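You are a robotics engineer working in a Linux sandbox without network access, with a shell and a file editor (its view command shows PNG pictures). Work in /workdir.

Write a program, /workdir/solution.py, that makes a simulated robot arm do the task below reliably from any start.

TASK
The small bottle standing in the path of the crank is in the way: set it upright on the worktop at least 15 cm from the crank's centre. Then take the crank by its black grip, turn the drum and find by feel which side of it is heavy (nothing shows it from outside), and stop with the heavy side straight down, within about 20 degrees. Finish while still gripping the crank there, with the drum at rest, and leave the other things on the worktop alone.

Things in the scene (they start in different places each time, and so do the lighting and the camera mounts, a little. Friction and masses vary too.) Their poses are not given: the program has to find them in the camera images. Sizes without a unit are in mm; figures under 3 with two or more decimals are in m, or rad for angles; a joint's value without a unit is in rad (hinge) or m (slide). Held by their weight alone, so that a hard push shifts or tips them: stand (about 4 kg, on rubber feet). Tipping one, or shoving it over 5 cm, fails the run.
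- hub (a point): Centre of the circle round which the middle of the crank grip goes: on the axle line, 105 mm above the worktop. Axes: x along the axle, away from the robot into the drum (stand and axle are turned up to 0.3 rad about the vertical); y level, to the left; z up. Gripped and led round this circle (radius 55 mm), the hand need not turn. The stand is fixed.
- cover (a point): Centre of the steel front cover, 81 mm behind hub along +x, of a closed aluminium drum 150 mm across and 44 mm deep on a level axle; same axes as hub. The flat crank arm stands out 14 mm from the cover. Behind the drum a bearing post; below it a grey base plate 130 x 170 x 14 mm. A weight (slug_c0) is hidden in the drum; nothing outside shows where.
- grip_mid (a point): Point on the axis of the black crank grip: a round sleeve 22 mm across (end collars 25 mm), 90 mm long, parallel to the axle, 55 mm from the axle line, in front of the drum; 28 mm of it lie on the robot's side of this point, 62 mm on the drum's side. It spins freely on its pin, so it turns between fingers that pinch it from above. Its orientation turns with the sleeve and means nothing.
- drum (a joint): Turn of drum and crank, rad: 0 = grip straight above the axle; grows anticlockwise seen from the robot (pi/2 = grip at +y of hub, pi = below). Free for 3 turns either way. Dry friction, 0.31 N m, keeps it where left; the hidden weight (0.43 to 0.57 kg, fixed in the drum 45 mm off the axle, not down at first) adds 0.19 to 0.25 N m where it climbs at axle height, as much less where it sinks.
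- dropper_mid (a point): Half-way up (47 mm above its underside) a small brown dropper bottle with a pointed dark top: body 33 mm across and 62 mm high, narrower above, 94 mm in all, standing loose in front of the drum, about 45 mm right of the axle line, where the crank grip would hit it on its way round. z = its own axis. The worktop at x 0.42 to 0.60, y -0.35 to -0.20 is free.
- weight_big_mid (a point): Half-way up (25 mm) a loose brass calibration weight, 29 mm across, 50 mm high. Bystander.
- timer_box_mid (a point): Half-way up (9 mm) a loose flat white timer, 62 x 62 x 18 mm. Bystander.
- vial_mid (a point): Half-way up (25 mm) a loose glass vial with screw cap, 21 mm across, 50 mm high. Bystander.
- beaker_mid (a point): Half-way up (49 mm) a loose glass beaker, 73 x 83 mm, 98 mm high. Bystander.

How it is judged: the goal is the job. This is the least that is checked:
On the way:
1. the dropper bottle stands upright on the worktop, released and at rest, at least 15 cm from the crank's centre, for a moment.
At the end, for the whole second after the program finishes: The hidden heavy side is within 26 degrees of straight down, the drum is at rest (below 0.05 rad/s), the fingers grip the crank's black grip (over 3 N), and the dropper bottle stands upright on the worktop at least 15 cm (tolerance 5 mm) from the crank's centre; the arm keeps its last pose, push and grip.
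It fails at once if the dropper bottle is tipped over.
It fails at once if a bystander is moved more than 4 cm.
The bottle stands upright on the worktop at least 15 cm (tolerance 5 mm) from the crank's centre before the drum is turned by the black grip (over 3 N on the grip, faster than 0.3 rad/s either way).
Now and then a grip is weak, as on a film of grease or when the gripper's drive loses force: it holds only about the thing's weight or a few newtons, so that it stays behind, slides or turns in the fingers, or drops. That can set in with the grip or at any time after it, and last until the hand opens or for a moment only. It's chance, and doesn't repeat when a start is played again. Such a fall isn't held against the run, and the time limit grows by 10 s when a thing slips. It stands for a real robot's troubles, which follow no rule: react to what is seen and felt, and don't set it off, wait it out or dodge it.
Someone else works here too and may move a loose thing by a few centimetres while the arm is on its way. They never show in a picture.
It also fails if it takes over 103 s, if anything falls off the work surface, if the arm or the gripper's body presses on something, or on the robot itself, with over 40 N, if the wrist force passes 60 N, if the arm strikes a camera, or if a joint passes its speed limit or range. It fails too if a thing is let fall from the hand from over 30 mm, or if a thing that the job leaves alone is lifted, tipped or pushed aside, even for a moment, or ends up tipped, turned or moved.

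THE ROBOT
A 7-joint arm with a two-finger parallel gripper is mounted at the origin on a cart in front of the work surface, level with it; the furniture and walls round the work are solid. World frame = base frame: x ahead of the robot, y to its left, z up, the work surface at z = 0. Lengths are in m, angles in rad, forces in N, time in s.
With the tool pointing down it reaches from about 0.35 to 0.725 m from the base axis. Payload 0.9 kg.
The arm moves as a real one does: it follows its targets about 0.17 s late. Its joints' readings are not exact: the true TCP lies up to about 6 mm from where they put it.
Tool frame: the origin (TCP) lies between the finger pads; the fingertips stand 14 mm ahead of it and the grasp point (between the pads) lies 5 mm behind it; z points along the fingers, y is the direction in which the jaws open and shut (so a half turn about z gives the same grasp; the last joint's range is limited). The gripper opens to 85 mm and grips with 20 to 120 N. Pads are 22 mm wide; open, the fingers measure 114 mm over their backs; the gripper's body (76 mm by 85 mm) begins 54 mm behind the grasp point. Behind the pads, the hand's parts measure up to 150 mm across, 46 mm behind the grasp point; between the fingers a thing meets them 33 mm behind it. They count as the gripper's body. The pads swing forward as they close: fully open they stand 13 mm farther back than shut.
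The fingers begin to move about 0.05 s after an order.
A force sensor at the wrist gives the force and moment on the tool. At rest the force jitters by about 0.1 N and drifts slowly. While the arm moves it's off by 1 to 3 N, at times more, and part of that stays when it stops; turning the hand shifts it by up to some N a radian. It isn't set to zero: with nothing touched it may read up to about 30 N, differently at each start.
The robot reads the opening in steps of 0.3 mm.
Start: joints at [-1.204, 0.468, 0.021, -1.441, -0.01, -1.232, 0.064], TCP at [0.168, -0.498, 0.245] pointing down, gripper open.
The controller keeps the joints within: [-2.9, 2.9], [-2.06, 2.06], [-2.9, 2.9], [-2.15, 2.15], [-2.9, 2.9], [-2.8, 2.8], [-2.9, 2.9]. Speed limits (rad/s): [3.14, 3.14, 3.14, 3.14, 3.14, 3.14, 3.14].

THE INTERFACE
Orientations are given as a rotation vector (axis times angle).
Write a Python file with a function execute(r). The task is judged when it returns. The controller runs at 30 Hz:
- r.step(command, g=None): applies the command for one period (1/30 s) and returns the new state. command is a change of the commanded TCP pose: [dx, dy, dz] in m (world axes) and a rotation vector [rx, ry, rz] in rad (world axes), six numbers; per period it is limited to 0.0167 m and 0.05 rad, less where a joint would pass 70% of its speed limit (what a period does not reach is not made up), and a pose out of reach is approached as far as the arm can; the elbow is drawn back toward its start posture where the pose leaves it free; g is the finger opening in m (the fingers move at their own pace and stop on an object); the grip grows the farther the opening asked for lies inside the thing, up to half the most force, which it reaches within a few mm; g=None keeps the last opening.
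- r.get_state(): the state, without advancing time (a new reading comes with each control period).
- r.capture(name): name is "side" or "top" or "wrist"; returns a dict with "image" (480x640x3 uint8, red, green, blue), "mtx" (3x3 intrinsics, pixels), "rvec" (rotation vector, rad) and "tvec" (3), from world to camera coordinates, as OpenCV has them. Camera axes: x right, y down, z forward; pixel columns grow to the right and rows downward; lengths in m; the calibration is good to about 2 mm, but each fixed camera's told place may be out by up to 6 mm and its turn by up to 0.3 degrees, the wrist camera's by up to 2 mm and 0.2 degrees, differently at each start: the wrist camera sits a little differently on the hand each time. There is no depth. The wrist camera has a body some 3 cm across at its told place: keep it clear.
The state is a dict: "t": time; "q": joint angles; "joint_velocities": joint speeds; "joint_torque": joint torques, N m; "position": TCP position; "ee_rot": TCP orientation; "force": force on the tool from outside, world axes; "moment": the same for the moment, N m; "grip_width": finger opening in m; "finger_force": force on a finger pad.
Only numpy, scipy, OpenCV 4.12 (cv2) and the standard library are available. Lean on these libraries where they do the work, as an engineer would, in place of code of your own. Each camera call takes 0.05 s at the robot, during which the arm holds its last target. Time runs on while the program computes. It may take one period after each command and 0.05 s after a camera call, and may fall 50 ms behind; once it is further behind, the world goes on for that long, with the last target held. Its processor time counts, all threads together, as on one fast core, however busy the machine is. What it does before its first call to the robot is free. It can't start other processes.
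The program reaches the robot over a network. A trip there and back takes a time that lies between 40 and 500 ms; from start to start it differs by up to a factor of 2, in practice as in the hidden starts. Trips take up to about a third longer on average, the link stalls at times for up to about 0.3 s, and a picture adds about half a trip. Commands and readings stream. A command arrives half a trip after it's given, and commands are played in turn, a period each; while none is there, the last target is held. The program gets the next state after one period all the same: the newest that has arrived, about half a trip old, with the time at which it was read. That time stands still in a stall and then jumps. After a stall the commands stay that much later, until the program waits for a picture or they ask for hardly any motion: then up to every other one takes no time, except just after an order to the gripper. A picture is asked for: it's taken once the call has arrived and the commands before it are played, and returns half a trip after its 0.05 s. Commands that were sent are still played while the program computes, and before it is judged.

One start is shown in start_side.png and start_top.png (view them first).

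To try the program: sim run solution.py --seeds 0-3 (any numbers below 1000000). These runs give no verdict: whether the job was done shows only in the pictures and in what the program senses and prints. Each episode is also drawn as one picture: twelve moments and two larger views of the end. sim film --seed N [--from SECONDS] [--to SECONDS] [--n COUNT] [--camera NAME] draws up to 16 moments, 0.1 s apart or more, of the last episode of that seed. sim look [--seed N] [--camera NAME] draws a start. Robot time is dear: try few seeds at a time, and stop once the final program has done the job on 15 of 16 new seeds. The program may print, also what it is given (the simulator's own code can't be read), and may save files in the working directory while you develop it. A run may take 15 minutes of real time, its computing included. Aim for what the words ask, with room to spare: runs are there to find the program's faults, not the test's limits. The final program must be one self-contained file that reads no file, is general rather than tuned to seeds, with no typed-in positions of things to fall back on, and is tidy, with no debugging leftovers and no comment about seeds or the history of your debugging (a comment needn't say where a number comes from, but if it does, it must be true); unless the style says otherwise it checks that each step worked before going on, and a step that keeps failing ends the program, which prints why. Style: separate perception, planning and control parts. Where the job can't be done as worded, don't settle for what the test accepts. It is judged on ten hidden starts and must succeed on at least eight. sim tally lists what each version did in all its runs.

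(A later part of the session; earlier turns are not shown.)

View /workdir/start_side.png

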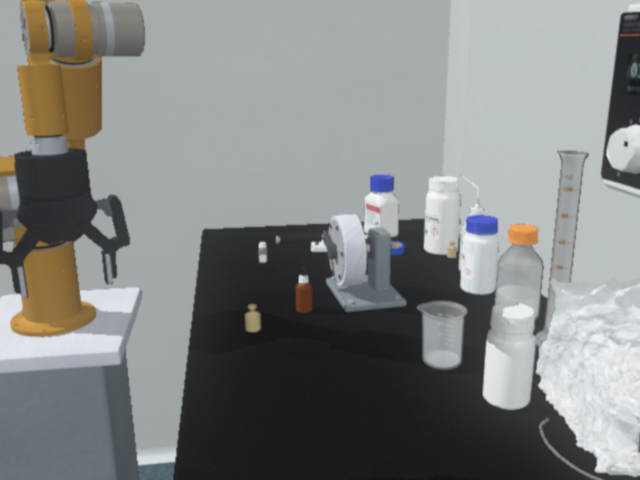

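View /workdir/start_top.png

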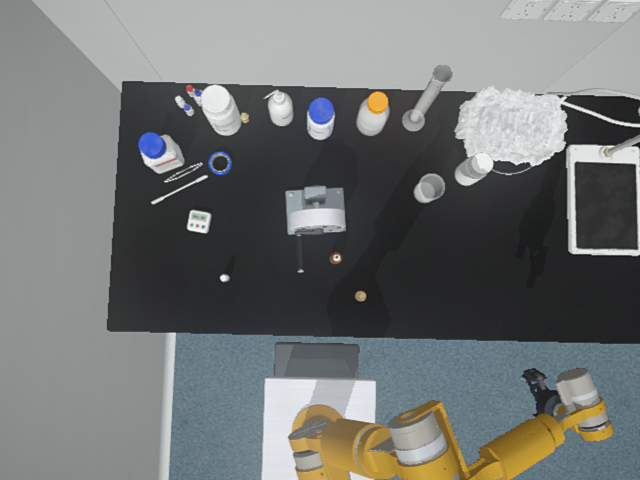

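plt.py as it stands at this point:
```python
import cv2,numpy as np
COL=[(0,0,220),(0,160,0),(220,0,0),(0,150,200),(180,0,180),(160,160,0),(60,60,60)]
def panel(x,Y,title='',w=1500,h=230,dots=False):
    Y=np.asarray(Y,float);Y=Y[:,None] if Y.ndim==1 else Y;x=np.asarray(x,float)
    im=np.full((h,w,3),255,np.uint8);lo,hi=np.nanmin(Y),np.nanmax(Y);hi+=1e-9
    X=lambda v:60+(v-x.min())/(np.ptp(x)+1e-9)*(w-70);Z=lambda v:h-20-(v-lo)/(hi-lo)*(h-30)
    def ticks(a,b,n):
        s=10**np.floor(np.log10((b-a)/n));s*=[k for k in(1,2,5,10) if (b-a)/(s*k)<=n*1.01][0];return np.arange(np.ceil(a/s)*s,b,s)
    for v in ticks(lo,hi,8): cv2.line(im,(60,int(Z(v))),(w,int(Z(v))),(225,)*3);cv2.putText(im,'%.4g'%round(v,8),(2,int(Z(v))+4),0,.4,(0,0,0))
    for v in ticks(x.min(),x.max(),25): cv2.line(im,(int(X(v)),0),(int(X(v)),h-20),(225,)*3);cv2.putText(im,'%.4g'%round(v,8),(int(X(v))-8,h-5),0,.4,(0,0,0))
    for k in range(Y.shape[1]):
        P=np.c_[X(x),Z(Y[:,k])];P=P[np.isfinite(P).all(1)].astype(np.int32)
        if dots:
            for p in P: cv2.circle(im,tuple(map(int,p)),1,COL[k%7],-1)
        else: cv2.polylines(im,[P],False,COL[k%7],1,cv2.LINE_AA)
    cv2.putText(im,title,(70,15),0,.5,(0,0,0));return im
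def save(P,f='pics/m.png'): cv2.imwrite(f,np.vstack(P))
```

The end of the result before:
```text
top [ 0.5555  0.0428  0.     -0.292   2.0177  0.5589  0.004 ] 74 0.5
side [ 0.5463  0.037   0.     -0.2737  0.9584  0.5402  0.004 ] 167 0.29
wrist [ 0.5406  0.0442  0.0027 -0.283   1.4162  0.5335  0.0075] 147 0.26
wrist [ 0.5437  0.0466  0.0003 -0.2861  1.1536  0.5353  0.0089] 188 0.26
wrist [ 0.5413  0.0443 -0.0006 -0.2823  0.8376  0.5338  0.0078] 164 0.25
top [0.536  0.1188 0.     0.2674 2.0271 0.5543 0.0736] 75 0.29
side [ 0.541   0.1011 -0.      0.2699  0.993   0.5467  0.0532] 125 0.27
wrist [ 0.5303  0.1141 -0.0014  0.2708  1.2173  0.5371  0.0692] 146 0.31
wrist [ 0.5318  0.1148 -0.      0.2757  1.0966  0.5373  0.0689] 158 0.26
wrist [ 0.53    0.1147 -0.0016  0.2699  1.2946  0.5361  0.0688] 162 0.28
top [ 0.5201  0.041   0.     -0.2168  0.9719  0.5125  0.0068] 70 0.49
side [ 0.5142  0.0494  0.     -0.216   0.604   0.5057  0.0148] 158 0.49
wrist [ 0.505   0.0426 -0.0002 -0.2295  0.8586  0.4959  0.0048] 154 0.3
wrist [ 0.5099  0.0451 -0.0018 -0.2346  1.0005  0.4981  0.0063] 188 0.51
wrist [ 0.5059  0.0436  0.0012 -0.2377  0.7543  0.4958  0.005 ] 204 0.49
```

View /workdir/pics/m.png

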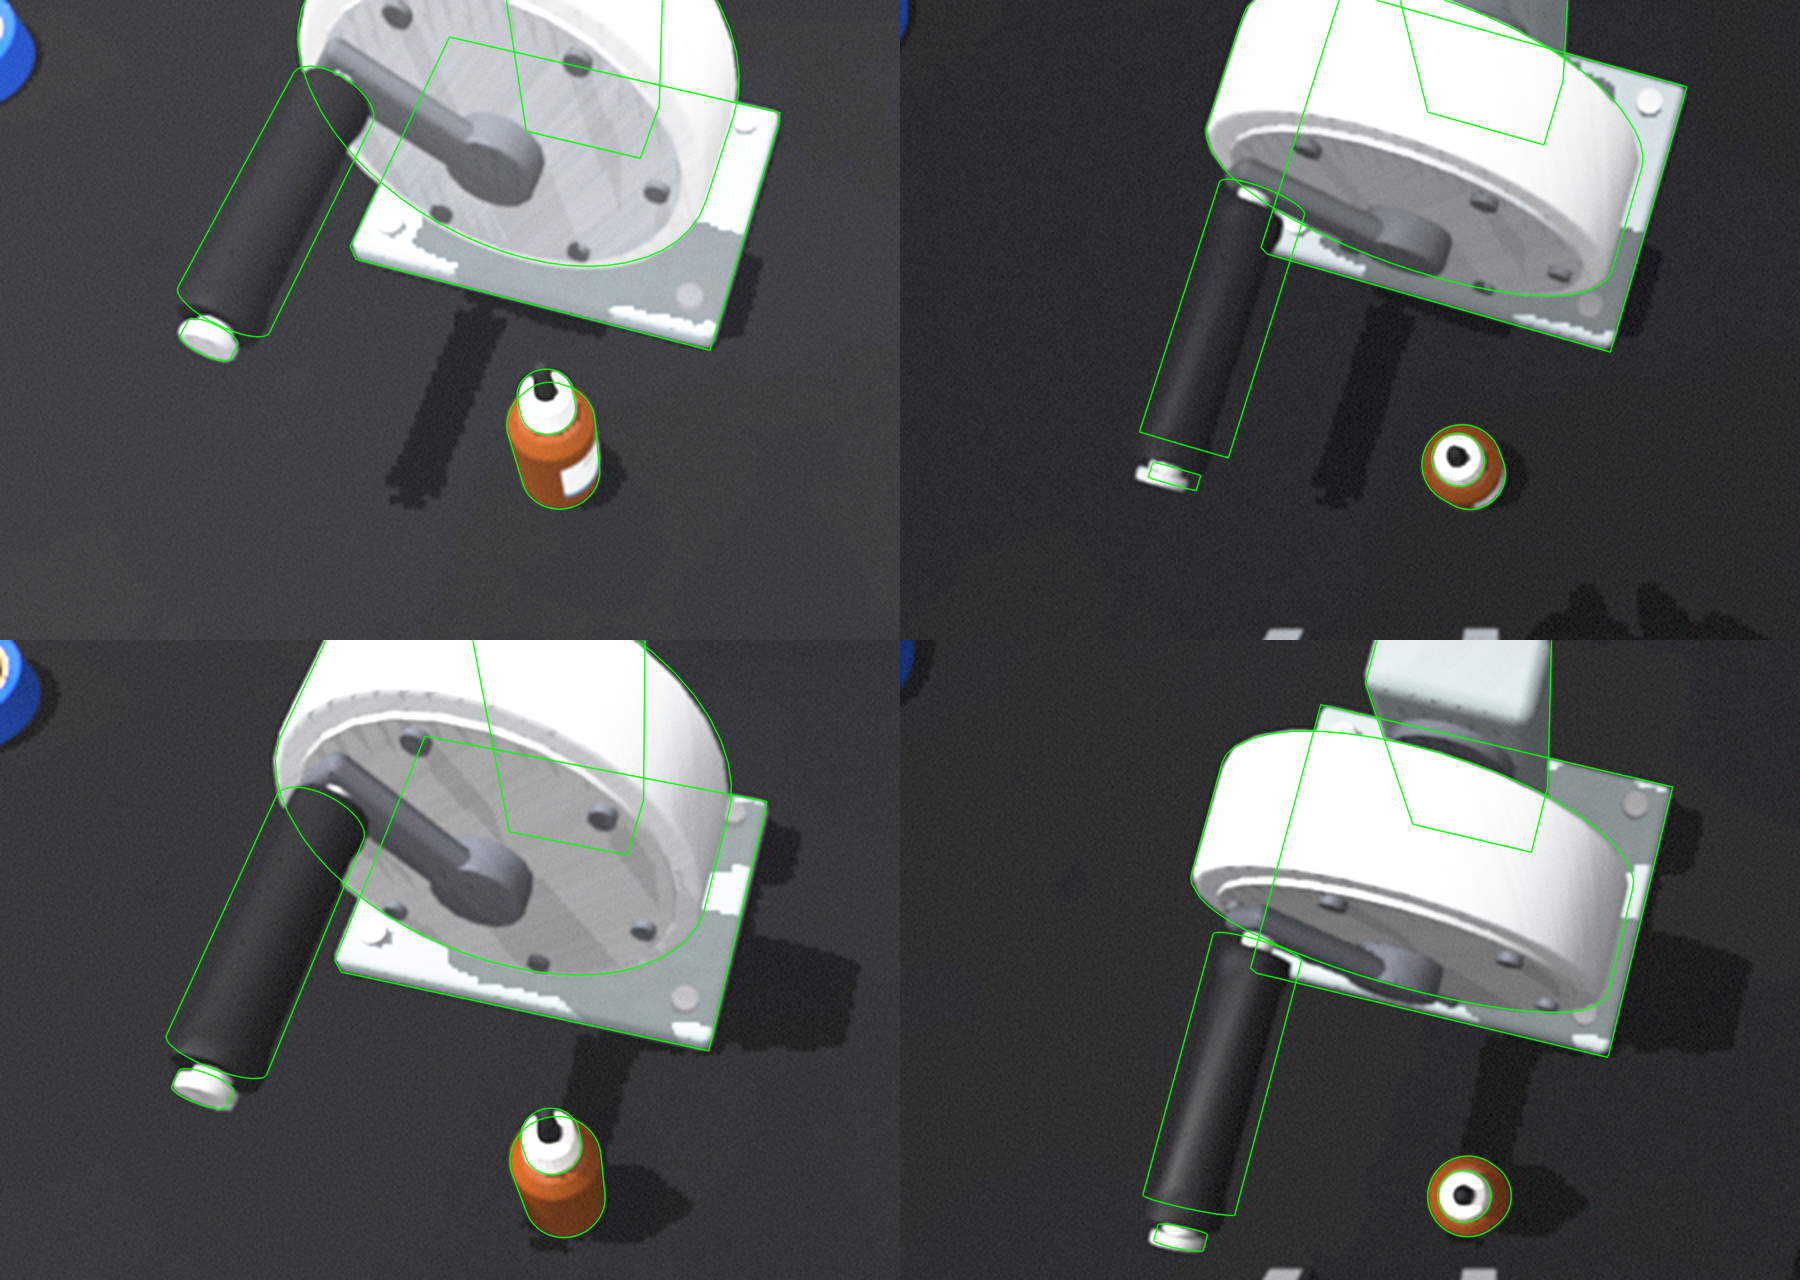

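```bash
cd /workdir; cat > solution.py <<'E'
"""Move the dropper bottle aside, then turn the drum until its heavy side is down."""
from dataclasses import dataclass, replace

import cv2
import numpy as np
from scipy.ndimage import map_coordinates
from scipy.optimize import least_squares
from scipy.spatial.transform import Rotation

# Lengths in m, angles in rad, forces in N, times in s.
PERIOD = 1 / 30
UP = np.array([0.0, 0.0, 1.0])

AXLE_HEIGHT = 0.105
CRANK_RADIUS = 0.055
GRIP_WIDTH = 0.022
BOTTLE_WIDTH = 0.033
BOTTLE_HEIGHT = 0.094
BOTTLE_MIN_DISTANCE = 0.15
FREE_AREA = ((0.42, 0.60), (-0.35, -0.20))

GRASP_POINT = np.array([0.0, 0.0, -0.005])      # in the tool frame
WRIST_CAMERA = np.array([0.076, 0.023, -0.131])  # in the tool frame


class StepFailed(Exception):
    """A step did not work."""


# ------------------------------------------------------------------ geometry

def ring(radius, axis, centre, count=40):
    """Points of a circle round the x (axis=0) or z (axis=2) direction."""
    angles = np.linspace(0, 2 * np.pi, count, endpoint=False)
    circle = radius * np.c_[np.cos(angles), np.sin(angles)]
    return np.insert(circle, axis, 0.0, axis=1) + centre


def lattice(xs, ys, zs):
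    return np.stack(np.meshgrid(xs, ys, zs), axis=-1).reshape(-1, 3).astype(float)


def wrap(angle):
    return (angle + np.pi) % (2 * np.pi) - np.pi


def crank_point(angle, along=0.0):
    """Point on the grip's axis in the stand frame."""
    return np.stack(np.broadcast_arrays(along, CRANK_RADIUS * np.sin(angle),
                                        AXLE_HEIGHT + CRANK_RADIUS * np.cos(angle)), axis=-1)


@dataclass
class Stand:
    """The stand frame: origin on the worktop under the hub, x along the axle."""
    origin: np.ndarray
    yaw: float
    crank: float = 0.0

    @property
    def axes(self):
        return Rotation.from_euler("z", self.yaw).as_matrix()

    def to_world(self, points):
        return np.asarray(points) @ self.axes.T + self.origin

    def to_local(self, points):
        return (np.asarray(points) - self.origin) @ self.axes


@dataclass
class Pose:
    position: np.ndarray
    rotation: Rotation

    @staticmethod
    def of_hand(point, yaw, tilt, tool_point=GRASP_POINT):
        """Fingers down, then tilted towards `yaw`, with `tool_point` at `point`."""
        rotation = Rotation.from_euler("ZYX", [yaw, -tilt, np.pi])
        return Pose(np.asarray(point) - rotation.apply(tool_point), rotation)

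    def shifted(self, offset):
        return Pose(self.position + offset, self.rotation)

    def backed(self, distance):
        return self.shifted(self.rotation.apply([0, 0, -distance]))

    def towards(self, other, fraction):
        turn = (other.rotation * self.rotation.inv()).as_rotvec()
        return Pose(self.position + fraction * (other.position - self.position),
                    Rotation.from_rotvec(fraction * turn) * self.rotation)

    def to_tool(self, points):
        return (points - self.position) @ self.rotation.as_matrix()


# ---------------------------------------------------------------- perception

RED, BLUE = 0, 2

# Convex parts, each with the colour channel in which it is brighter than what surrounds it.
STAND_PARTS = [
    (np.vstack([ring(radius, 0, [x, 0, AXLE_HEIGHT]) for x, radius in
                ((0.080, 0.073), (0.082, 0.075), (0.122, 0.075), (0.124, 0.073))]), RED),
    (lattice([0.076, 0.204], [-0.084, 0.084], [0.002, 0.012]), RED),
    (lattice([0.158, 0.190], [-0.028, 0.028], [0.014, 0.138]), RED),
]
BOTTLE_PARTS = [
    (np.vstack([ring(radius, 2, [0, 0, z]) for z, radius in
                ((0.002, 0.0165), (0.050, 0.0165), (0.060, 0.012))]), RED),
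    (np.vstack([ring(0.010, 2, [0, 0, z]) for z in (0.062, 0.074)]), BLUE),
]
END_CAP_X = -0.032   # the bright cap on the free end of the crank grip


class View:
    """A picture with its calibration."""

    def __init__(self, shot, hidden_by=()):
        self.image = shot["image"]
        self.smooth = cv2.GaussianBlur(self.image.astype(np.float32), (0, 0), 0.8)
        self.worktop = float(np.percentile(self.smooth[::4, ::4, RED], 40))
        self.mtx = np.asarray(shot["mtx"])
        self.rotation = Rotation.from_rotvec(shot["rvec"]).as_matrix()
        self.centre = -self.rotation.T @ np.asarray(shot["tvec"])
        self.hidden = np.zeros(self.image.shape[:2], np.uint8)
        for points in hidden_by:
            self.hidden |= self.silhouette(points)

    def project(self, points):
        rays = (points - self.centre) @ self.rotation.T @ self.mtx.T
        return rays[..., :2] / rays[..., 2:]

    def at_height(self, pixel, z):
        ray = self.rotation.T @ np.linalg.solve(self.mtx, [*pixel, 1.0])
        return self.centre + ray * (z - self.centre[2]) / ray[2]

    def pixels_per_metre(self, point):
        return self.mtx[0, 0] / np.linalg.norm(point - self.centre)

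    def silhouette(self, points, margin=2):
        hull = cv2.convexHull(np.round(self.project(points)).astype(np.int32))
        mask = cv2.fillConvexPoly(np.zeros_like(self.hidden), hull, 1)
        return cv2.polylines(mask, [hull], True, 1, 2 * margin + 1)


def sample(image, pixels, outside=0.0):
    return map_coordinates(image, [pixels[..., 1], pixels[..., 0]], order=1, cval=outside)


def match_outline(view, parts, frame, reach):
    """Pair points on the parts' outlines with the nearest strong edge, up to `reach` px away.

    Returns model points, edge pixels, outward normals and the number of points tried.
    """
    masks = [view.silhouette(frame.to_world(points)) for points, _ in parts]
    steps = np.arange(-reach - 1, reach + 1.01, 0.25)
    matches, tried = [], 0
    for index, (points, channel) in enumerate(parts):
        corners = view.project(frame.to_world(points))
        hull = cv2.convexHull(corners.astype(np.float32), returnPoints=False).ravel()
        hull = np.r_[hull, hull[0]]
        sides = np.diff(corners[hull], axis=0)
        lengths = np.linalg.norm(sides, axis=1)
        starts = np.r_[0, np.cumsum(lengths)]
        along = np.arange(1, starts[-1], 4.0)
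        side = np.searchsorted(starts, along) - 1
        fraction = ((along - starts[side]) / lengths[side])[:, None]
        model = points[hull[side]] * (1 - fraction) + points[hull[side + 1]] * fraction
        normals = sides[side, ::-1] * [1, -1] / lengths[side, None]
        pixels = view.project(frame.to_world(model))

        covered = view.hidden.copy()
        for other, (_, other_channel) in enumerate(parts):
            if other != index and other_channel == channel:
                covered |= masks[other]
        visible = sample(covered, pixels, outside=1) == 0
        model, pixels, normals = model[visible], pixels[visible], normals[visible]

        profile = sample(view.smooth[..., channel],
                         pixels[:, None] + steps[:, None] * normals[:, None], outside=np.nan)
        profile = np.maximum(profile, view.worktop)   # shadows on the worktop are not edges
        contrast = np.nan_to_num(profile[:, :-8] - profile[:, 8:])
        # A wide search wants the step down to the dark worktop, not shading within the part.
        score = contrast if reach <= 4 else contrast / np.nan_to_num(profile[:, 8:], nan=1.0)
        best = score.argmax(axis=1)
        found = contrast[np.arange(len(best)), best] > 12
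        edges = pixels + steps[best + 4, None] * normals
        matches.append(np.c_[model, edges, normals][found])
        tried += len(model)
    matches = np.vstack(matches)
    return matches[:, :3], matches[:, 3:5], matches[:, 5:], tried


def fit_outline(views, parts, guess, spread, reaches):
    """Fit x, y, z and yaw of a model to its outlines; `spread` is the trust in the guess.

    Returns the fitted frame and the share of the visible outline that lies on an edge.
    """
    start = values = np.r_[guess.origin, guess.yaw]

    def misfit(values, matches):
        frame = Stand(values[:3], values[3])
        return np.concatenate([
            np.sum((view.project(frame.to_world(model)) - edges) * normals, axis=1)
            for view, (model, edges, normals, _) in zip(views, matches)])

    for reach in reaches:
        matches = [match_outline(view, parts, Stand(values[:3], values[3]), reach) for view in views]
        values = least_squares(lambda v: np.r_[misfit(v, matches), (v - start) / spread], values,
                               loss="soft_l1", f_scale=max(0.6, reach / 8), x_scale=0.01,
                               max_nfev=12).x
    tried = sum(match[3] for match in matches)
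    support = np.sum(np.abs(misfit(values, matches)) < 2.0) / max(tried, 25)
    return Stand(values[:3], values[3]), support


class WorktopMap:
    """The top camera's picture as a plan of the bright things within the arm's reach."""
    CELL = 0.003

    def __init__(self, top):
        xs, ys = np.arange(0.30, 0.88, self.CELL), np.arange(-0.45, 0.45, self.CELL)
        self.points = np.stack(np.broadcast_arrays(xs[:, None], ys[None, :], 0.012), axis=-1)
        plan = sample(top.smooth[..., RED], top.project(self.points)).astype(np.uint8)
        dark = np.median(plan)
        self.bright = (plan > dark + 0.22 * (np.percentile(plan, 98) - dark)).astype(np.float32)

    def find_stand(self):
        """Best match for the base plate: a bright rectangle in dark surroundings."""
        half = 45
        offsets = self.CELL * np.arange(-half, half + 1)
        dx, dy = np.meshgrid(offsets, offsets, indexing="ij")
        best = (-np.inf,)
        for yaw in np.arange(-0.36, 0.37, 0.04):
            outside = np.maximum(np.abs(dx * np.cos(yaw) + dy * np.sin(yaw)) - 0.065,
                                 np.abs(dy * np.cos(yaw) - dx * np.sin(yaw)) - 0.085)
            plate, border = outside < 0, (outside >= 0) & (outside < 0.02)
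            kernel = plate / plate.sum() - border / border.sum()
            score = cv2.filter2D(self.bright, -1, kernel.astype(np.float32))
            cell = np.unravel_index(score.argmax(), score.shape)
            best = max(best, (score[cell], yaw, cell))
        score, yaw, cell = best
        if score < 0.5:
            raise StepFailed("the stand is not to be seen from above")
        plate = Stand(self.points[cell] * [1, 1, 0], yaw)
        return Stand(plate.to_world([-0.14, 0, 0]), yaw)

    def bystanders(self, stand, bottle):
        """Outlines of everything else, as columns as high as the highest loose thing."""
        outline = self.bright > cv2.erode(self.bright, None)
        points = self.points[outline][::2]
        x, y, _ = stand.to_local(points).T
        on_stand = (x > -0.06) & (x < 0.26) & (np.abs(y) < 0.11)
        on_bottle = np.linalg.norm((points - bottle)[:, :2], axis=1) < 0.03
        points = points[~on_stand & ~on_bottle] * [1, 1, 0]
        return np.vstack([points + z * UP for z in (0.02, 0.06, 0.10)])


def locate_stand(views, guess):
    stand, support = fit_outline(views, STAND_PARTS, guess, spread=[0.02, 0.02, 0.005, 0.1],
                                 reaches=(30, 18, 8, 4, 3))
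    if support < 0.55:
        raise StepFailed(f"the stand's outline does not fit ({support:.0%})")
    return stand


def locate_crank(views, stand, bottle):
    """The crank angle at which the grip's bright end cap is seen in all the views."""
    angles = np.linspace(-np.pi, np.pi, 720, endpoint=False)
    caps = stand.to_world(crank_point(angles, END_CAP_X))
    score = np.ones_like(angles)
    for view in views:
        bright = (view.smooth.min(axis=2) > view.worktop + 60) & (view.hidden == 0)
        for points, _ in BOTTLE_PARTS:
            bright &= view.silhouette(points + bottle, margin=4) == 0
        blur = 0.005 * view.pixels_per_metre(caps.mean(axis=0))
        score *= sample(cv2.GaussianBlur(bright.astype(np.float32), (0, 0), blur),
                        view.project(caps))
    if score.max() ** (1 / len(views)) < 0.12:
        raise StepFailed("the end of the crank grip is not to be seen")
    return angles[score.argmax()]


def locate_bottle(view, near, height_spread=0.0005):
    """Centre of the underside of the upright bottle, looked for within 15 cm of `near`."""
    red, green, blue = cv2.split(view.smooth)
    brown = (red > 40) & (green < 0.62 * red) & (blue < 0.45 * red)
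    brown = cv2.morphologyEx(brown.astype(np.uint8), cv2.MORPH_CLOSE, np.ones((5, 5)))
    blobs = []
    for contour in cv2.findContours(brown, cv2.RETR_EXTERNAL, cv2.CHAIN_APPROX_SIMPLE)[0]:
        pixel, radius = cv2.minEnclosingCircle(contour)
        point = view.at_height(pixel, near[2] + 0.035) - 0.035 * UP
        size = radius / view.pixels_per_metre(point)
        if 0.008 < size < 0.06 and np.linalg.norm(point - near) < 0.15:
            blobs.append((size, point))
    if not blobs:
        raise StepFailed("the bottle is not to be seen")
    guess = max(blobs, key=lambda blob: blob[0])[1]
    reach = 0.010 * view.pixels_per_metre(guess)
    frame, support = fit_outline([view], BOTTLE_PARTS, Stand(guess, 0.0),
                                 spread=[0.02, 0.02, height_spread, 1e-3],
                                 reaches=(reach, reach / 2, 6, 4, 3))
    print("bottle", frame.origin.round(4), round(support, 2))
    if support < 0.5:
        raise StepFailed(f"the bottle does not look upright ({support:.0%})")
    return frame.origin


# ------------------------------------------------------------------ planning

BOTTLE_OPENING = 0.066
CRANK_OPENING = 0.050
APPROACH = 0.075     # length of the straight run in along the fingers
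CARRY_HEIGHT = 0.010


def finger_boxes(opening):
    """Opposite corners of the two fingers in the tool frame."""
    return [np.array([[-0.012, side * opening / 2, -0.036],
                      [0.012, side * (opening / 2 + 0.016), 0.014]]) for side in (-1, 1)]


def hand_clearance(pose, opening, obstacles):
    """Least distance from the fingers, linkage, body and camera to the obstacle points."""
    boxes = np.array(finger_boxes(opening) + [
        [[-0.020, -0.075, -0.075], [0.020, 0.075, -0.036]],
        [[-0.038, -0.043, -0.250], [0.038, 0.043, -0.059]],
        [WRIST_CAMERA - 0.018, WRIST_CAMERA + 0.018]])
    centres, halves = boxes.mean(axis=1), np.ptp(boxes, axis=1) / 2
    gaps = np.maximum(np.abs(pose.to_tool(obstacles)[:, None] - centres) - halves, 0)
    return np.sqrt(np.einsum("ijk,ijk->ij", gaps, gaps).min())


def reachable(pose):
    """Whether the elbow has room to spare, judged by the span from shoulder to wrist."""
    return 0.398 < np.linalg.norm(pose.backed(0.288).position - 0.255 * UP) < 0.74


def drum_points(stand):
    rims = [ring(radius, 0, [x, 0, AXLE_HEIGHT], 32) for x, radius in
            ((0.081, 0.075), (0.103, 0.075), (0.125, 0.075), (0.075, 0.05), (0.067, 0.02))]
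    plate = lattice([0.075, 0.10, 0.13], np.linspace(-0.085, 0.085, 12), [0.014])
    return stand.to_world(np.vstack(rims + [plate]))


def grip_points(stand):
    return stand.to_world(np.vstack([ring(0.0125, 0, crank_point(stand.crank, x), 10)
                                     for x in np.linspace(-0.035, 0.070, 10)]))


def survey_pose(stand, side):
    """Camera high in front of the drum, to the left (side=1) or right (side=-1) of the axle."""
    camera = stand.to_world([-0.035, 0.075 * side, 0.43])
    for tilt in (0.45, 0.38, 0.30):
        pose = Pose.of_hand(camera, stand.yaw, tilt, WRIST_CAMERA)
        if reachable(pose):
            break
    return pose


@dataclass
class BottleGrasp:
    yaw: float
    tilt: float

    def at(self, bottle):
        """Hand pose on the bottle: as low as its tip allows between the fingers."""
        height = BOTTLE_HEIGHT - 0.029 / np.cos(self.tilt)
        return Pose.of_hand(bottle + height * UP, self.yaw, self.tilt)


def nearby(points, centre, radius=0.22):
    return points[np.linalg.norm((points - centre)[:, :2], axis=1) < radius]


def plan_bottle_grasp(bottle, obstacles):
    """The plainest grasp among those with good clearance all the way in."""
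    obstacles = nearby(obstacles, bottle)
    options = []
    for yaw in np.arange(-0.6, 1.61, 0.2):
        for tilt in (0.2, 0.35, 0.5):
            grasp = BottleGrasp(yaw, tilt)
            pose = grasp.at(bottle)
            path = [pose.backed(d) for d in np.linspace(0, APPROACH + 0.04, 5)]
            if reachable(pose) and reachable(pose.backed(APPROACH)):
                room = min(hand_clearance(p, BOTTLE_OPENING, obstacles) for p in path)
                merit = min(room, 0.022) - 0.003 * abs(yaw) - 0.004 * abs(tilt - 0.4)
                options.append((merit, room, grasp))
    _, room, grasp = max(options, key=lambda option: option[0], default=(0, 0, None))
    print("grasp", grasp, room)
    if room < 0.005:
        raise StepFailed("there is no room for the hand at the bottle")
    return grasp


def plan_carry(bottle, grasp, stand, obstacles):
    """A place in the free area and the waypoints of a low carry to it.

    The jaws are turned into the direction of travel: a bottle that slips then has only
    a few mm to fall and is pushed along upright between the pads.
    """
    (x_low, x_high), (y_low, y_high) = FREE_AREA
    places = lattice(np.linspace(x_low + 0.04, x_high - 0.04, 4),
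                     [y_high - 0.04, y_low + 0.06], [bottle[2]])
    options = []
    for place in places:
        travel = place - bottle
        carried = replace(grasp, yaw=np.arctan2(travel[0], -travel[1]), tilt=grasp.tilt)
        for sidestep in (0.0, 0.03, 0.06):
            aside = bottle + sidestep * np.array([np.sin(grasp.yaw), -np.cos(grasp.yaw), 0])
            for turned_at in (0.25, 0.6):
                stops = [(grasp, bottle), (grasp, aside),
                         (carried, aside + turned_at * (place - aside)), (carried, place)]
                poses = [g.at(point + CARRY_HEIGHT * UP) for g, point in stops]
                options.append((place, poses))
                break
            break
    best = None
    for place, poses in options:
        path = [a.towards(b, f) for a, b in zip(poses[1:], poses[2:]) for f in (0.2, 0.4, 0.6, 0.8, 1)]
        low = obstacles[obstacles[:, 2] < BOTTLE_HEIGHT + 0.02]
        room = min(min(hand_clearance(p, BOTTLE_OPENING, obstacles),
                       np.linalg.norm((low - p.position)[:, :2], axis=1).min() - BOTTLE_WIDTH / 2)
                   for p in path)
        far = np.linalg.norm((place - stand.origin)[:2]) > BOTTLE_MIN_DISTANCE + 0.06
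        merit = min(room, 0.03) - 0.02 * np.linalg.norm(place - bottle)
        if far and all(map(reachable, path)) and (best is None or merit > best[0]):
            best = (merit, room, place, poses)
    print("carry", best[1:3])
    if best is None or best[1] < 0.005:
        raise StepFailed("there is no clear way to the free area")
    return best[2], best[3]


def plan_crank_grasp(stand):
    """Hand on the grip, leaning back from the drum so that the camera clears it all round."""
    drum = drum_points(stand)
    circle = stand.to_world(crank_point(np.linspace(0, 2 * np.pi, 12, endpoint=False)))
    for tilt in (0.32, 0.26, 0.20, 0.14):
        path = [Pose.of_hand(point, stand.yaw, tilt) for point in circle]
        if all(reachable(p) and hand_clearance(p, GRIP_WIDTH, drum) > 0.005 for p in path):
            return Pose.of_hand(stand.to_world(crank_point(stand.crank)), stand.yaw, tilt)
    raise StepFailed("the hand cannot follow the crank all the way round")


def fit_imbalance(samples):
    """Fit torque = friction * direction + weight * sin(angle - heavy_down) to the samples."""
    angle, direction, torque = np.asarray(samples).T
    basis = np.c_[direction, np.sin(angle), -np.cos(angle)]
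    fit = least_squares(lambda c: basis @ c - torque, [0.3, 0, 0], loss="soft_l1", f_scale=0.04)
    friction, a, b = fit.x
    return np.arctan2(b, a), np.hypot(a, b), friction, np.sqrt(np.mean(fit.fun ** 2))


# ------------------------------------------------------------------- control

class Arm:
    """Streams poses to the robot and keeps track of the commanded pose."""

    def __init__(self, robot):
        self.robot = robot
        self.state = robot.get_state()
        self.target = self.pose
        self.zero = self.state["force"]

    @property
    def pose(self):
        return Pose(self.state["position"], Rotation.from_rotvec(self.state["ee_rot"]))

    @property
    def force(self):
        return self.state["force"] - self.zero

    @property
    def at_rest(self):
        return np.abs(self.state["joint_velocities"]).max() < 0.02

    def step(self, pose, opening=None):
        turn = (pose.rotation * self.target.rotation.inv()).as_rotvec()
        self.state = self.robot.step(np.r_[pose.position - self.target.position, turn], opening)
        self.target = pose

    def hold(self, duration, opening=None):
        """Keep still; returns the states read meanwhile."""
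        states = []
        for _ in range(round(duration / PERIOD)):
            self.step(self.target, opening)
            states.append(self.state)
        return states

    def tare(self, duration=0.3):
        self.zero = np.mean([state["force"] for state in self.hold(duration)], axis=0)

    def glide(self, waypoints, speed, opening=None, force_limit=15.0):
        """One smooth run through the waypoints; returns False if it stopped on a contact."""
        poses = [self.target, *waypoints]
        times = np.cumsum([0] + [
            max(np.linalg.norm(b.position - a.position) / speed,
                (b.rotation * a.rotation.inv()).magnitude() / 0.7, 1e-6)
            for a, b in zip(poses, poses[1:])])
        count = int((times[-1] + 0.25) / PERIOD)
        self.zero = self.state["force"]
        for u in np.linspace(0, 1, count + 1)[1:]:
            place = np.interp(u * u * (3 - 2 * u) * times[-1], times, np.arange(len(poses)))
            leg = min(int(place), len(poses) - 2)
            self.step(poses[leg].towards(poses[leg + 1], place - leg), opening)
            if np.linalg.norm(self.force) > force_limit:
                return False
        return True

    def settle(self, force_limit=15.0):
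        """Wait for the arm to arrive; returns False on a contact."""
        resting = 0
        for _ in range(round(3.0 / PERIOD)):
            self.step(self.target)
            if np.linalg.norm(self.force) > force_limit:
                return False
            resting = resting + 1 if self.at_rest else 0
            if resting >= 2 and np.linalg.norm(self.pose.position - self.target.position) < 0.0015:
                return True
            if resting * PERIOD > 1.0:
                break
        self.target = self.pose   # the controller cut some commands short
        return True

    def move(self, *waypoints, speed=0.2, opening=None):
        """Free motion: arrive at the last waypoint, or back off and fail on a contact."""
        for _ in range(3):
            start = self.target
            if not (self.glide(waypoints, speed, opening) and self.settle()):
                touched = self.pose
                distance = np.linalg.norm(start.position - touched.position)
                self.glide([touched.towards(start, min(1, 0.02 / (distance + 1e-6)))], 0.3,
                           force_limit=np.inf)
                self.settle(np.inf)
                raise StepFailed("the hand touched something on its way")
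            waypoints = waypoints[-1:]
            if np.linalg.norm(self.target.position - waypoints[0].position) < 0.002:
                return
        raise StepFailed("the arm did not reach its target")

    def set_fingers(self, opening):
        """Order an opening and wait until the fingers are there or have stopped on something."""
        for _ in range(round(2.0 / PERIOD)):
            self.step(self.target, opening)
            width = self.state["grip_width"]
            if abs(width - opening) < 0.001 or (width > opening and self.state["finger_force"] > 10):
                break

    def look(self):
        shot = self.robot.capture("wrist")
        self.state = self.robot.get_state()
        pose = self.pose
        fingers = [pose.position + pose.rotation.apply(lattice(*box.T))
                   for box in finger_boxes(self.state["grip_width"])]
        return View(shot, hidden_by=fingers)


class Crank:
    """Leads the gripped crank round, shifting the circle's centre to give way to stray forces."""
    SPEED = 0.8
    ACCELERATION = 2.0
    GIVE = 0.0001   # m/s per N

    def __init__(self, arm, stand):
        self.arm = arm
        self.axle, self.left, _ = stand.axes.T
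        self.angle = stand.crank
        self.centre = arm.target.position - CRANK_RADIUS * self.outward(self.angle)
        self.samples = []

    def outward(self, angle):
        return np.sin(angle) * self.left + np.cos(angle) * UP

    @property
    def felt_angle(self):
        offset = self.arm.state["position"] - self.centre
        return self.angle + wrap(np.arctan2(offset @ self.left, offset @ UP) - self.angle)

    def follow(self, opening=None, push=None):
        arm = self.arm
        arm.step(Pose(self.centre + CRANK_RADIUS * self.outward(self.angle), arm.target.rotation),
                 opening)
        outward = self.outward(self.felt_angle)
        stray = (arm.force @ outward) * outward + (arm.force @ self.axle) * self.axle
        if opening is not None:
            stray = arm.force
        self.centre = self.centre + self.GIVE * PERIOD * stray
        if np.linalg.norm(arm.force) > 35:
            raise StepFailed("the crank binds")

    def take_hold(self):
        self.arm.set_fingers(GRIP_WIDTH + 0.010)
        self.arm.tare(0.6)
        for opening in np.linspace(GRIP_WIDTH + 0.010, GRIP_WIDTH - 0.006, 75):
            self.follow(opening)
        for _ in range(45):
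            self.follow(opening)

    def turn_to(self, goal):
        direction, speed = np.sign(goal - self.angle), 0.0
        start = self.angle
        while (left := direction * (goal - self.angle)) > 1e-6:
            speed = min(self.SPEED, speed + self.ACCELERATION * PERIOD,
                        np.sqrt(2 * self.ACCELERATION * left))
            self.angle += direction * min(speed * PERIOD, left)
            self.follow()
            angle = self.felt_angle
            if direction * (angle - start) > 0.2:
                torque = -CRANK_RADIUS * self.arm.force @ self.outward(angle + np.pi / 2)
                self.samples.append((angle, direction, torque))
        for _ in range(25):
            self.follow()


# ---------------------------------------------------------------------- task

def execute(r):
    arm = Arm(r)
    plan = WorktopMap(View(r.capture("top")))
    stand = plan.find_stand()
    print("coarse", stand)

    def survey(stand, sides, bottle=None):
        views = []
        for side in sides:
            arm.move(survey_pose(stand, side), speed=0.25)
            views.append(arm.look())
        stand = locate_stand(views, stand)
        if bottle is None:
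            bottle = locate_bottle(views[-1], stand.origin)
        stand.crank = locate_crank(views, stand, bottle)
        print("stand", stand, arm.state["t"])
        return stand, bottle

    stand, bottle = survey(stand, (1, -1))
    obstacles = np.vstack([drum_points(stand), grip_points(stand), plan.bystanders(stand, bottle)])
    grasp = plan_bottle_grasp(bottle, obstacles)
    arm.move(grasp.at(bottle).backed(APPROACH + 0.04), grasp.at(bottle).backed(APPROACH), opening=BOTTLE_OPENING)
    bottle = locate_bottle(arm.look(), bottle)
    place, poses = plan_carry(bottle, grasp, stand, obstacles)
    arm.move(grasp.at(bottle).backed(APPROACH), grasp.at(bottle), speed=0.08)
    locate_bottle(arm.look(), bottle, 0.02)
    arm.set_fingers(BOTTLE_WIDTH - 0.004)
    arm.hold(0.3)
    locate_bottle(arm.look(), bottle, 0.02)
    arm.move(poses[0], speed=0.03)
    locate_bottle(arm.look(), bottle, 0.02)
    arm.move(*poses[1:], speed=0.1)
    locate_bottle(arm.look(), place, 0.02)
    arm.move(poses[-1].shifted(-(CARRY_HEIGHT - 0.0005) * UP), speed=0.01)
    arm.set_fingers(BOTTLE_OPENING)
    arm.move(arm.target.backed(APPROACH), speed=0.1)
    bottle = locate_bottle(arm.look(), place)
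    arm.glide([arm.target.shifted(0.12 * UP)], 0.25)
    stand, _ = survey(stand, (-1, 1), bottle)
    pose = plan_crank_grasp(stand)
    arm.move(pose.backed(0.06), opening=CRANK_OPENING)
    arm.look()
    arm.move(pose, speed=0.08)
    arm.look()
    crank = Crank(arm, stand)
    crank.take_hold()
    arm.look()
    start = crank.angle
    crank.turn_to(start - 2 * np.pi - 0.3)
    print(fit_imbalance(crank.samples))
    count = len(crank.samples)
    crank.turn_to(start)
    print(fit_imbalance(crank.samples[count:]))
    goal = fit_imbalance(crank.samples)[0]
    crank.turn_to(crank.angle + wrap(goal - crank.angle))
    arm.look()
    print(arm.state["t"])
E
cat > wrap.txt <<'E'


_execute = execute
def execute(r):
    import pickle, time, sys, traceback
    log, pics = [], []
    class Spy:
        def get_state(self): return r.get_state()
        def step(self, c, g=None):
            s = r.step(c, g); e = dict(s, c=np.array(c), g=g)
            f = sys._getframe(1)
            for _ in range(4):
                o = f.f_locals.get('self') if f else None
                if type(o).__name__ == 'Crank':
                    e.update(centre=o.centre.copy(), angle=o.angle, left=o.left, zero=o.arm.zero, target=o.arm.target.position); break
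                f = f.f_back if f else None
            log.append(e); return s
        def capture(self, n):
            c = r.capture(n); pics.append(dict(c, name=n, s=r.get_state())); return c
    try: _execute(Spy())
    except Exception: print(traceback.format_exc())
    finally:
        name = 'data/r_%d.pkl' % (time.time() * 1000 % 1e9); print(name)
        pickle.dump((log, pics), open(name, 'wb'))
E
cat > off.py <<'E'
import pickle,glob,time
from solution import *
np.set_printoptions(precision=4,suppress=True)
for f in sorted(glob.glob('data/p1*')):
    pics=pickle.load(open(f,'rb'))[1]
    t=time.process_time();m=WorktopMap(View(pics[0]));s=m.find_stand();print(s,time.process_time()-t)
    V=[View(pics[i]) for i in(3,7)]
    t=time.process_time();s=locate_stand(V,s);print(s,time.process_time()-t)
    t=time.process_time();b=locate_bottle(V[1],s.origin);s.crank=locate_crank(V,s,b);print(s.crank,time.process_time()-t)
    t=time.process_time();ob=np.vstack([drum_points(s),grip_points(s),m.bystanders(s,b)]);g=plan_bottle_grasp(b,ob);print(len(ob),time.process_time()-t)
    t=time.process_time();plan_carry(b,g,s,ob);print(plan_crank_grasp(s),time.process_time()-t)
E
OMP_NUM_THREADS=1 python3 off.py
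```

```text
Stand(origin=array([0.5555, 0.0417, 0.    ]), yaw=np.float64(-0.28), crank=0.0) 0.06524306499999999
Stand(origin=array([ 0.5419,  0.0446, -0.0011]), yaw=np.float64(-0.28540299637084166), crank=0.0) 0.03637605799999999
bottle [ 0.5337  0.0077 -0.0011] 0.98
1.1693705988362009 0.052045302000000015
grasp BottleGrasp(yaw=np.float64(0.4), tilt=0.5) 0.027495601223373245
1661 0.015976138000000084
carry (np.float64(0.029601728809223068), array([ 0.56  , -0.24  , -0.0011]))
Pose(position=array([0.5577, 0.0927, 0.1207]), rotation=Rotation.from_matrix(array([[ 0.9108, -0.2815,  0.3018],
                            [-0.2673, -0.9595, -0.0886],
                            [ 0.3146,  0.    , -0.9492]]))) 0.025479063000000024
Stand(origin=array([0.5375, 0.1173, 0.    ]), yaw=np.float64(0.2799999999999997), crank=0.0) 0.06470670200000006
Stand(origin=array([ 0.5307,  0.1143, -0.0021]), yaw=np.float64(0.2730910468826308), crank=0.0) 0.03620953799999993
bottle [ 0.5359  0.0678 -0.0022] 0.93
1.195550537616116 0.049424501000000065
grasp BottleGrasp(yaw=np.float64(0.8000000000000002), tilt=0.35) 0.02264328492751888
1676 0.01473387600000009
carry (np.float64(0.02931344933616619), array([ 0.56  , -0.24  , -0.0022]))
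Pose(position=array([0.5184, 0.164 , 0.1183]), rotation=Rotation.from_matrix(array([[ 0.9141,  0.2697,  0.3029],
                            [ 0.256 , -0.9629,  0.0848],
                            [ 0.3146,  0.    , -0.9492]]))) 0.027052812999999953
Stand(origin=array([0.5255, 0.0507, 0.    ]), yaw=np.float64(-0.28), crank=0.0) 0.06575134999999999
Stand(origin=array([ 0.5078,  0.0445, -0.0019]), yaw=np.float64(-0.24441695359055374), crank=0.0) 0.041985725999999945
bottle [ 0.4959  0.0052 -0.002 ] 1.0
0.7766715171374767 0.04886107999999989
grasp BottleGrasp(yaw=np.float64(0.6000000000000002), tilt=0.35) 0.024349673229393028
1532 0.013825041999999899
carry (np.float64(0.029890610685526182), array([ 0.56 , -0.24 , -0.002]))
Pose(position=array([0.5186, 0.0815, 0.1376]), rotation=Rotation.from_matrix(array([[ 0.921 , -0.242 ,  0.3052],
                            [-0.2297, -0.9703, -0.0761],
                            [ 0.3146,  0.    , -0.9492]]))) 0.027832325000000102
```

```bash
cd /workdir; cat > go.sh <<'E'
cat solution.py wrap.txt > dev.py; sim run dev.py --seeds $1
E
cat > show.py <<'E'
import pickle,glob,sys,cv2,numpy as np
from plt import *
f=sys.argv[1];log,pics=pickle.load(open(f,'rb'))
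W=[cv2.resize(c['image'][...,::-1],None,fx=.62,fy=.62,interpolation=cv2.INTER_AREA) for c in pics]
for w,c in zip(W,pics):cv2.putText(w,'%.1f'%c['s']['t'],(5,20),0,.6,(0,255,0),2)
W+=[W[0]*0]*(-len(W)%4)
cv2.imwrite('pics/w.png',np.vstack([np.hstack(W[i:i+4]) for i in range(0,len(W),4)]))
A=lambda k,L=log:np.array([l[k] for l in L])
t=A('t');P=[panel(t,A('force')-A('force')[0],'force'),panel(t,np.c_[A('finger_force'),A('grip_width')*1000],'finger force, width')]
C=[l for l in log if 'centre' in l and 'angle' in l]
if C:
    t=A('t',C);o=A('position',C)-A('centre',C);left=C[0]['left'];ax=np.cross(left,[0,0,1]);th=np.unwrap(np.arctan2(o@left,o[:,2]))
    e=np.sin(th)[:,None]*left+np.cos(th)[:,None]*[0,0,1];tg=np.cos(th)[:,None]*left-np.sin(th)[:,None]*[0,0,1];F=A('force',C)-A('zero',C)
    c=A('centre',C)-C[0]['centre']
    P+=[panel(t,np.c_[(F*e).sum(1),(F*tg).sum(1),F@ax],'radial, tangential, axial'),panel(t,1000*np.c_[c@ax,c@left,c[:,2],(o*e).sum(1)-.055],'centre x y z, radius err'),panel(t,np.c_[th,A('angle',C)],'angle'),panel(t,A('moment',C)-C[0]['moment'],'moment'),panel(t,A('grip_width',C).clip(0,.024)*1000,'w')]
save(P)
E
sh go.sh 0; python3 show.py $(ls -t data/r_*|head -1)
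```

View /workdir/pics/w.png

View /workdir/pics/m.png

```text
seed 0: ran (36.08 s, 0.29 s of it while the program computed)
  peaks (forces smoothed over 0.04 s; joint_speed as a share of its limit): {'wrist_N': 5.72, 'joint_speed': 0.64}
  printed:
    coarse Stand(origin=array([0.55545224, 0.04168979, 0.        ]), yaw=np.float64(-0.28), crank=0.0)
    bottle [ 0.5341  0.0071 -0.0014] 1.0
    stand Stand(origin=array([ 0.54285396,  0.04336941, -0.00139638]), yaw=np.float64(-0.2822902045919983), crank=np.float64(0.9861110273767961)) 9.575
    grasp BottleGrasp(yaw=np.float64(0.4), tilt=0.5) 0.027988864957737426
    bottle [ 0.5358  0.0075 -0.0016] 0.89
    carry (np.float64(0.028700656895540834), array([ 0.56      , -0.29      , -0.00158138]))
    bottle [ 0.5363  0.0068 -0.0017] 0.77
    bottle [ 0.5368  0.0077 -0.0012] 0.79
    bottle [0.5361 0.008  0.0085] 0.81
    bottle [ 0.5605 -0.2896  0.0088] 0.81
    bottle [ 0.5598 -0.2894 -0.0017] 0.9
    Traceback (most recent call last):
      File "/workdir/dev.py", line 695, in execute
        try: _execute(Spy())
             ~~~~~~~~^^^^^^^
      File "/workdir/dev.py", line 657, in execute
        stand, _ = survey(stand, (-1, 1), bottle)
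                   ~~~~~~^^^^^^^^^^^^^^^^^^^^^^^^
      File "/workdir/dev.py", line 633, in survey
        stand.crank = locate_crank(views, stand, bottle)
                      ~~~~~~~~~~~~^^^^^^^^^^^^^^^^^^^^^^
      File "/workdir/dev.py", line 281, in locate_crank
        raise StepFailed("the end of the crank grip is not to be seen")
    program.StepFailed: the end of the crank grip is not to be seen
    
    data/r_216191870.pkl
seed 0 drawn, picture: /workdir/pics/film_5_0.png
1 run
```

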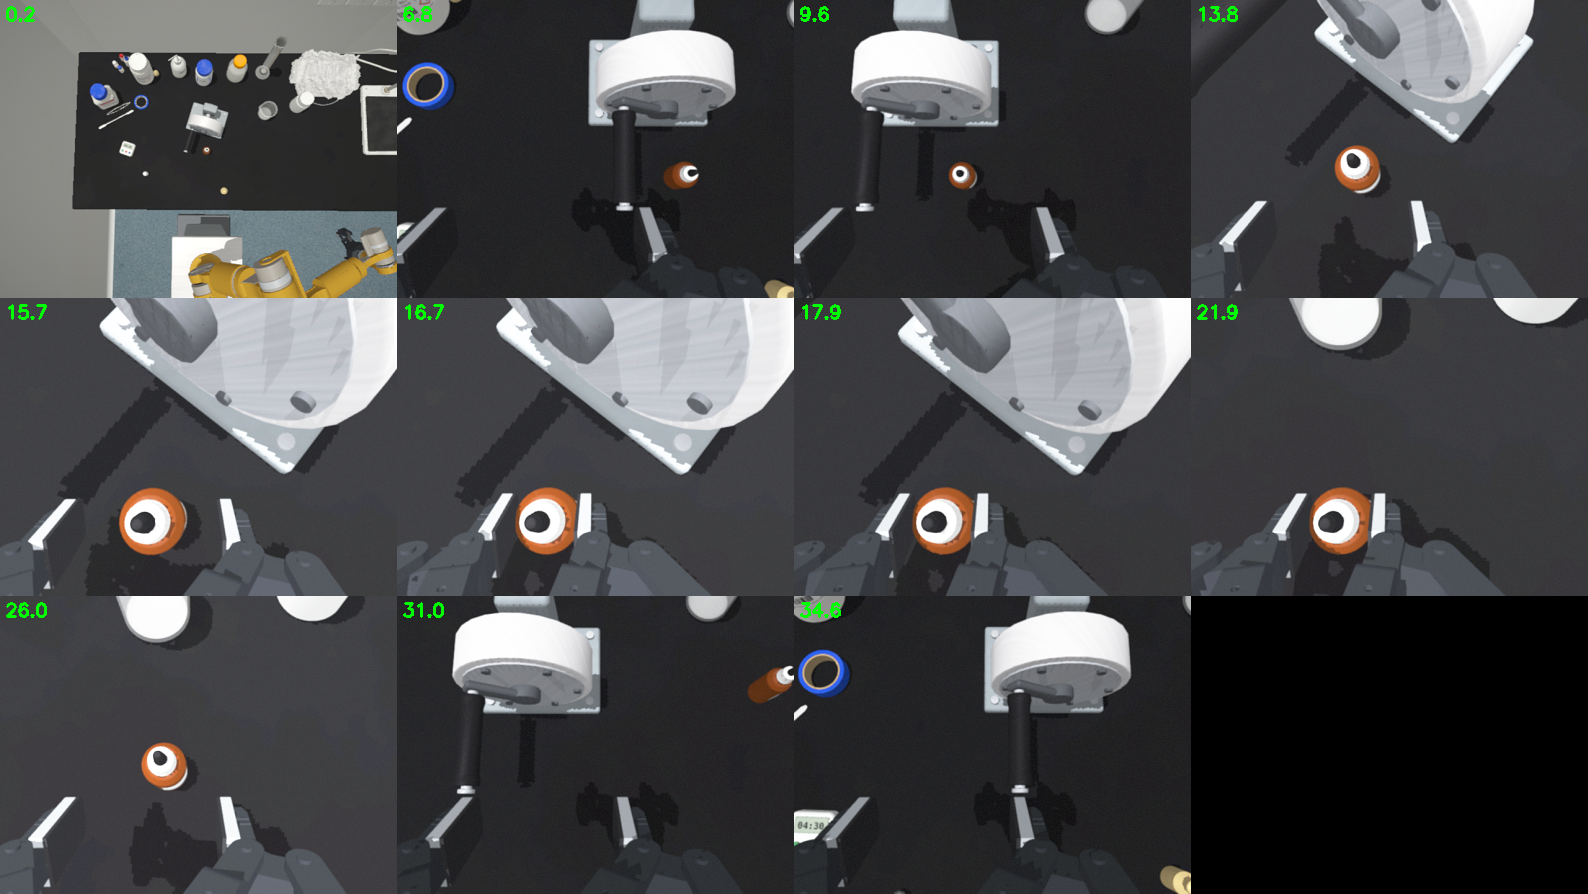

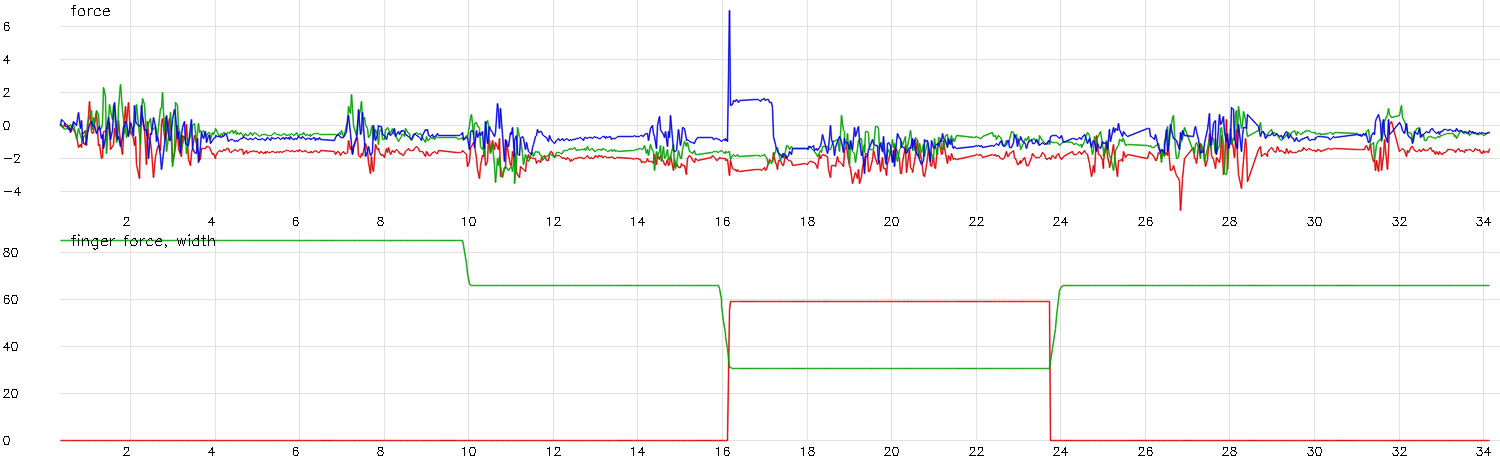

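```bash
cd /workdir; cat > an6.py <<'E'
import pickle,sys,numpy as np
from plt import *
from scipy.spatial.transform import Rotation as R
log,pics=pickle.load(open(sys.argv[1],'rb'))
A=lambda k,L=log:np.array([l[k] for l in L])
t=A('t');cmd=log[0]['position']+np.cumsum(A('c')[:,:3],0)
Q=R.from_rotvec(log[0]['ee_rot']);E=[]
for l in log: Q=R.from_rotvec(l['c'][3:])*Q;E.append((R.from_rotvec(l['ee_rot'])*Q.inv()).as_rotvec())
save([panel(t,((A('position')-cmd)*1000).clip(-8,8),'pos-cmd'),panel(t,np.array(E).clip(-.03,.03),'rot'),panel(t,A('joint_velocities').clip(-.2,.2),'qd'),panel(t,A('q'),'q'),panel(t,A('c')[:,:3],'c')])
E
python3 an6.py $(ls -t data/r_*|head -1)
```

View /workdir/pics/m.png

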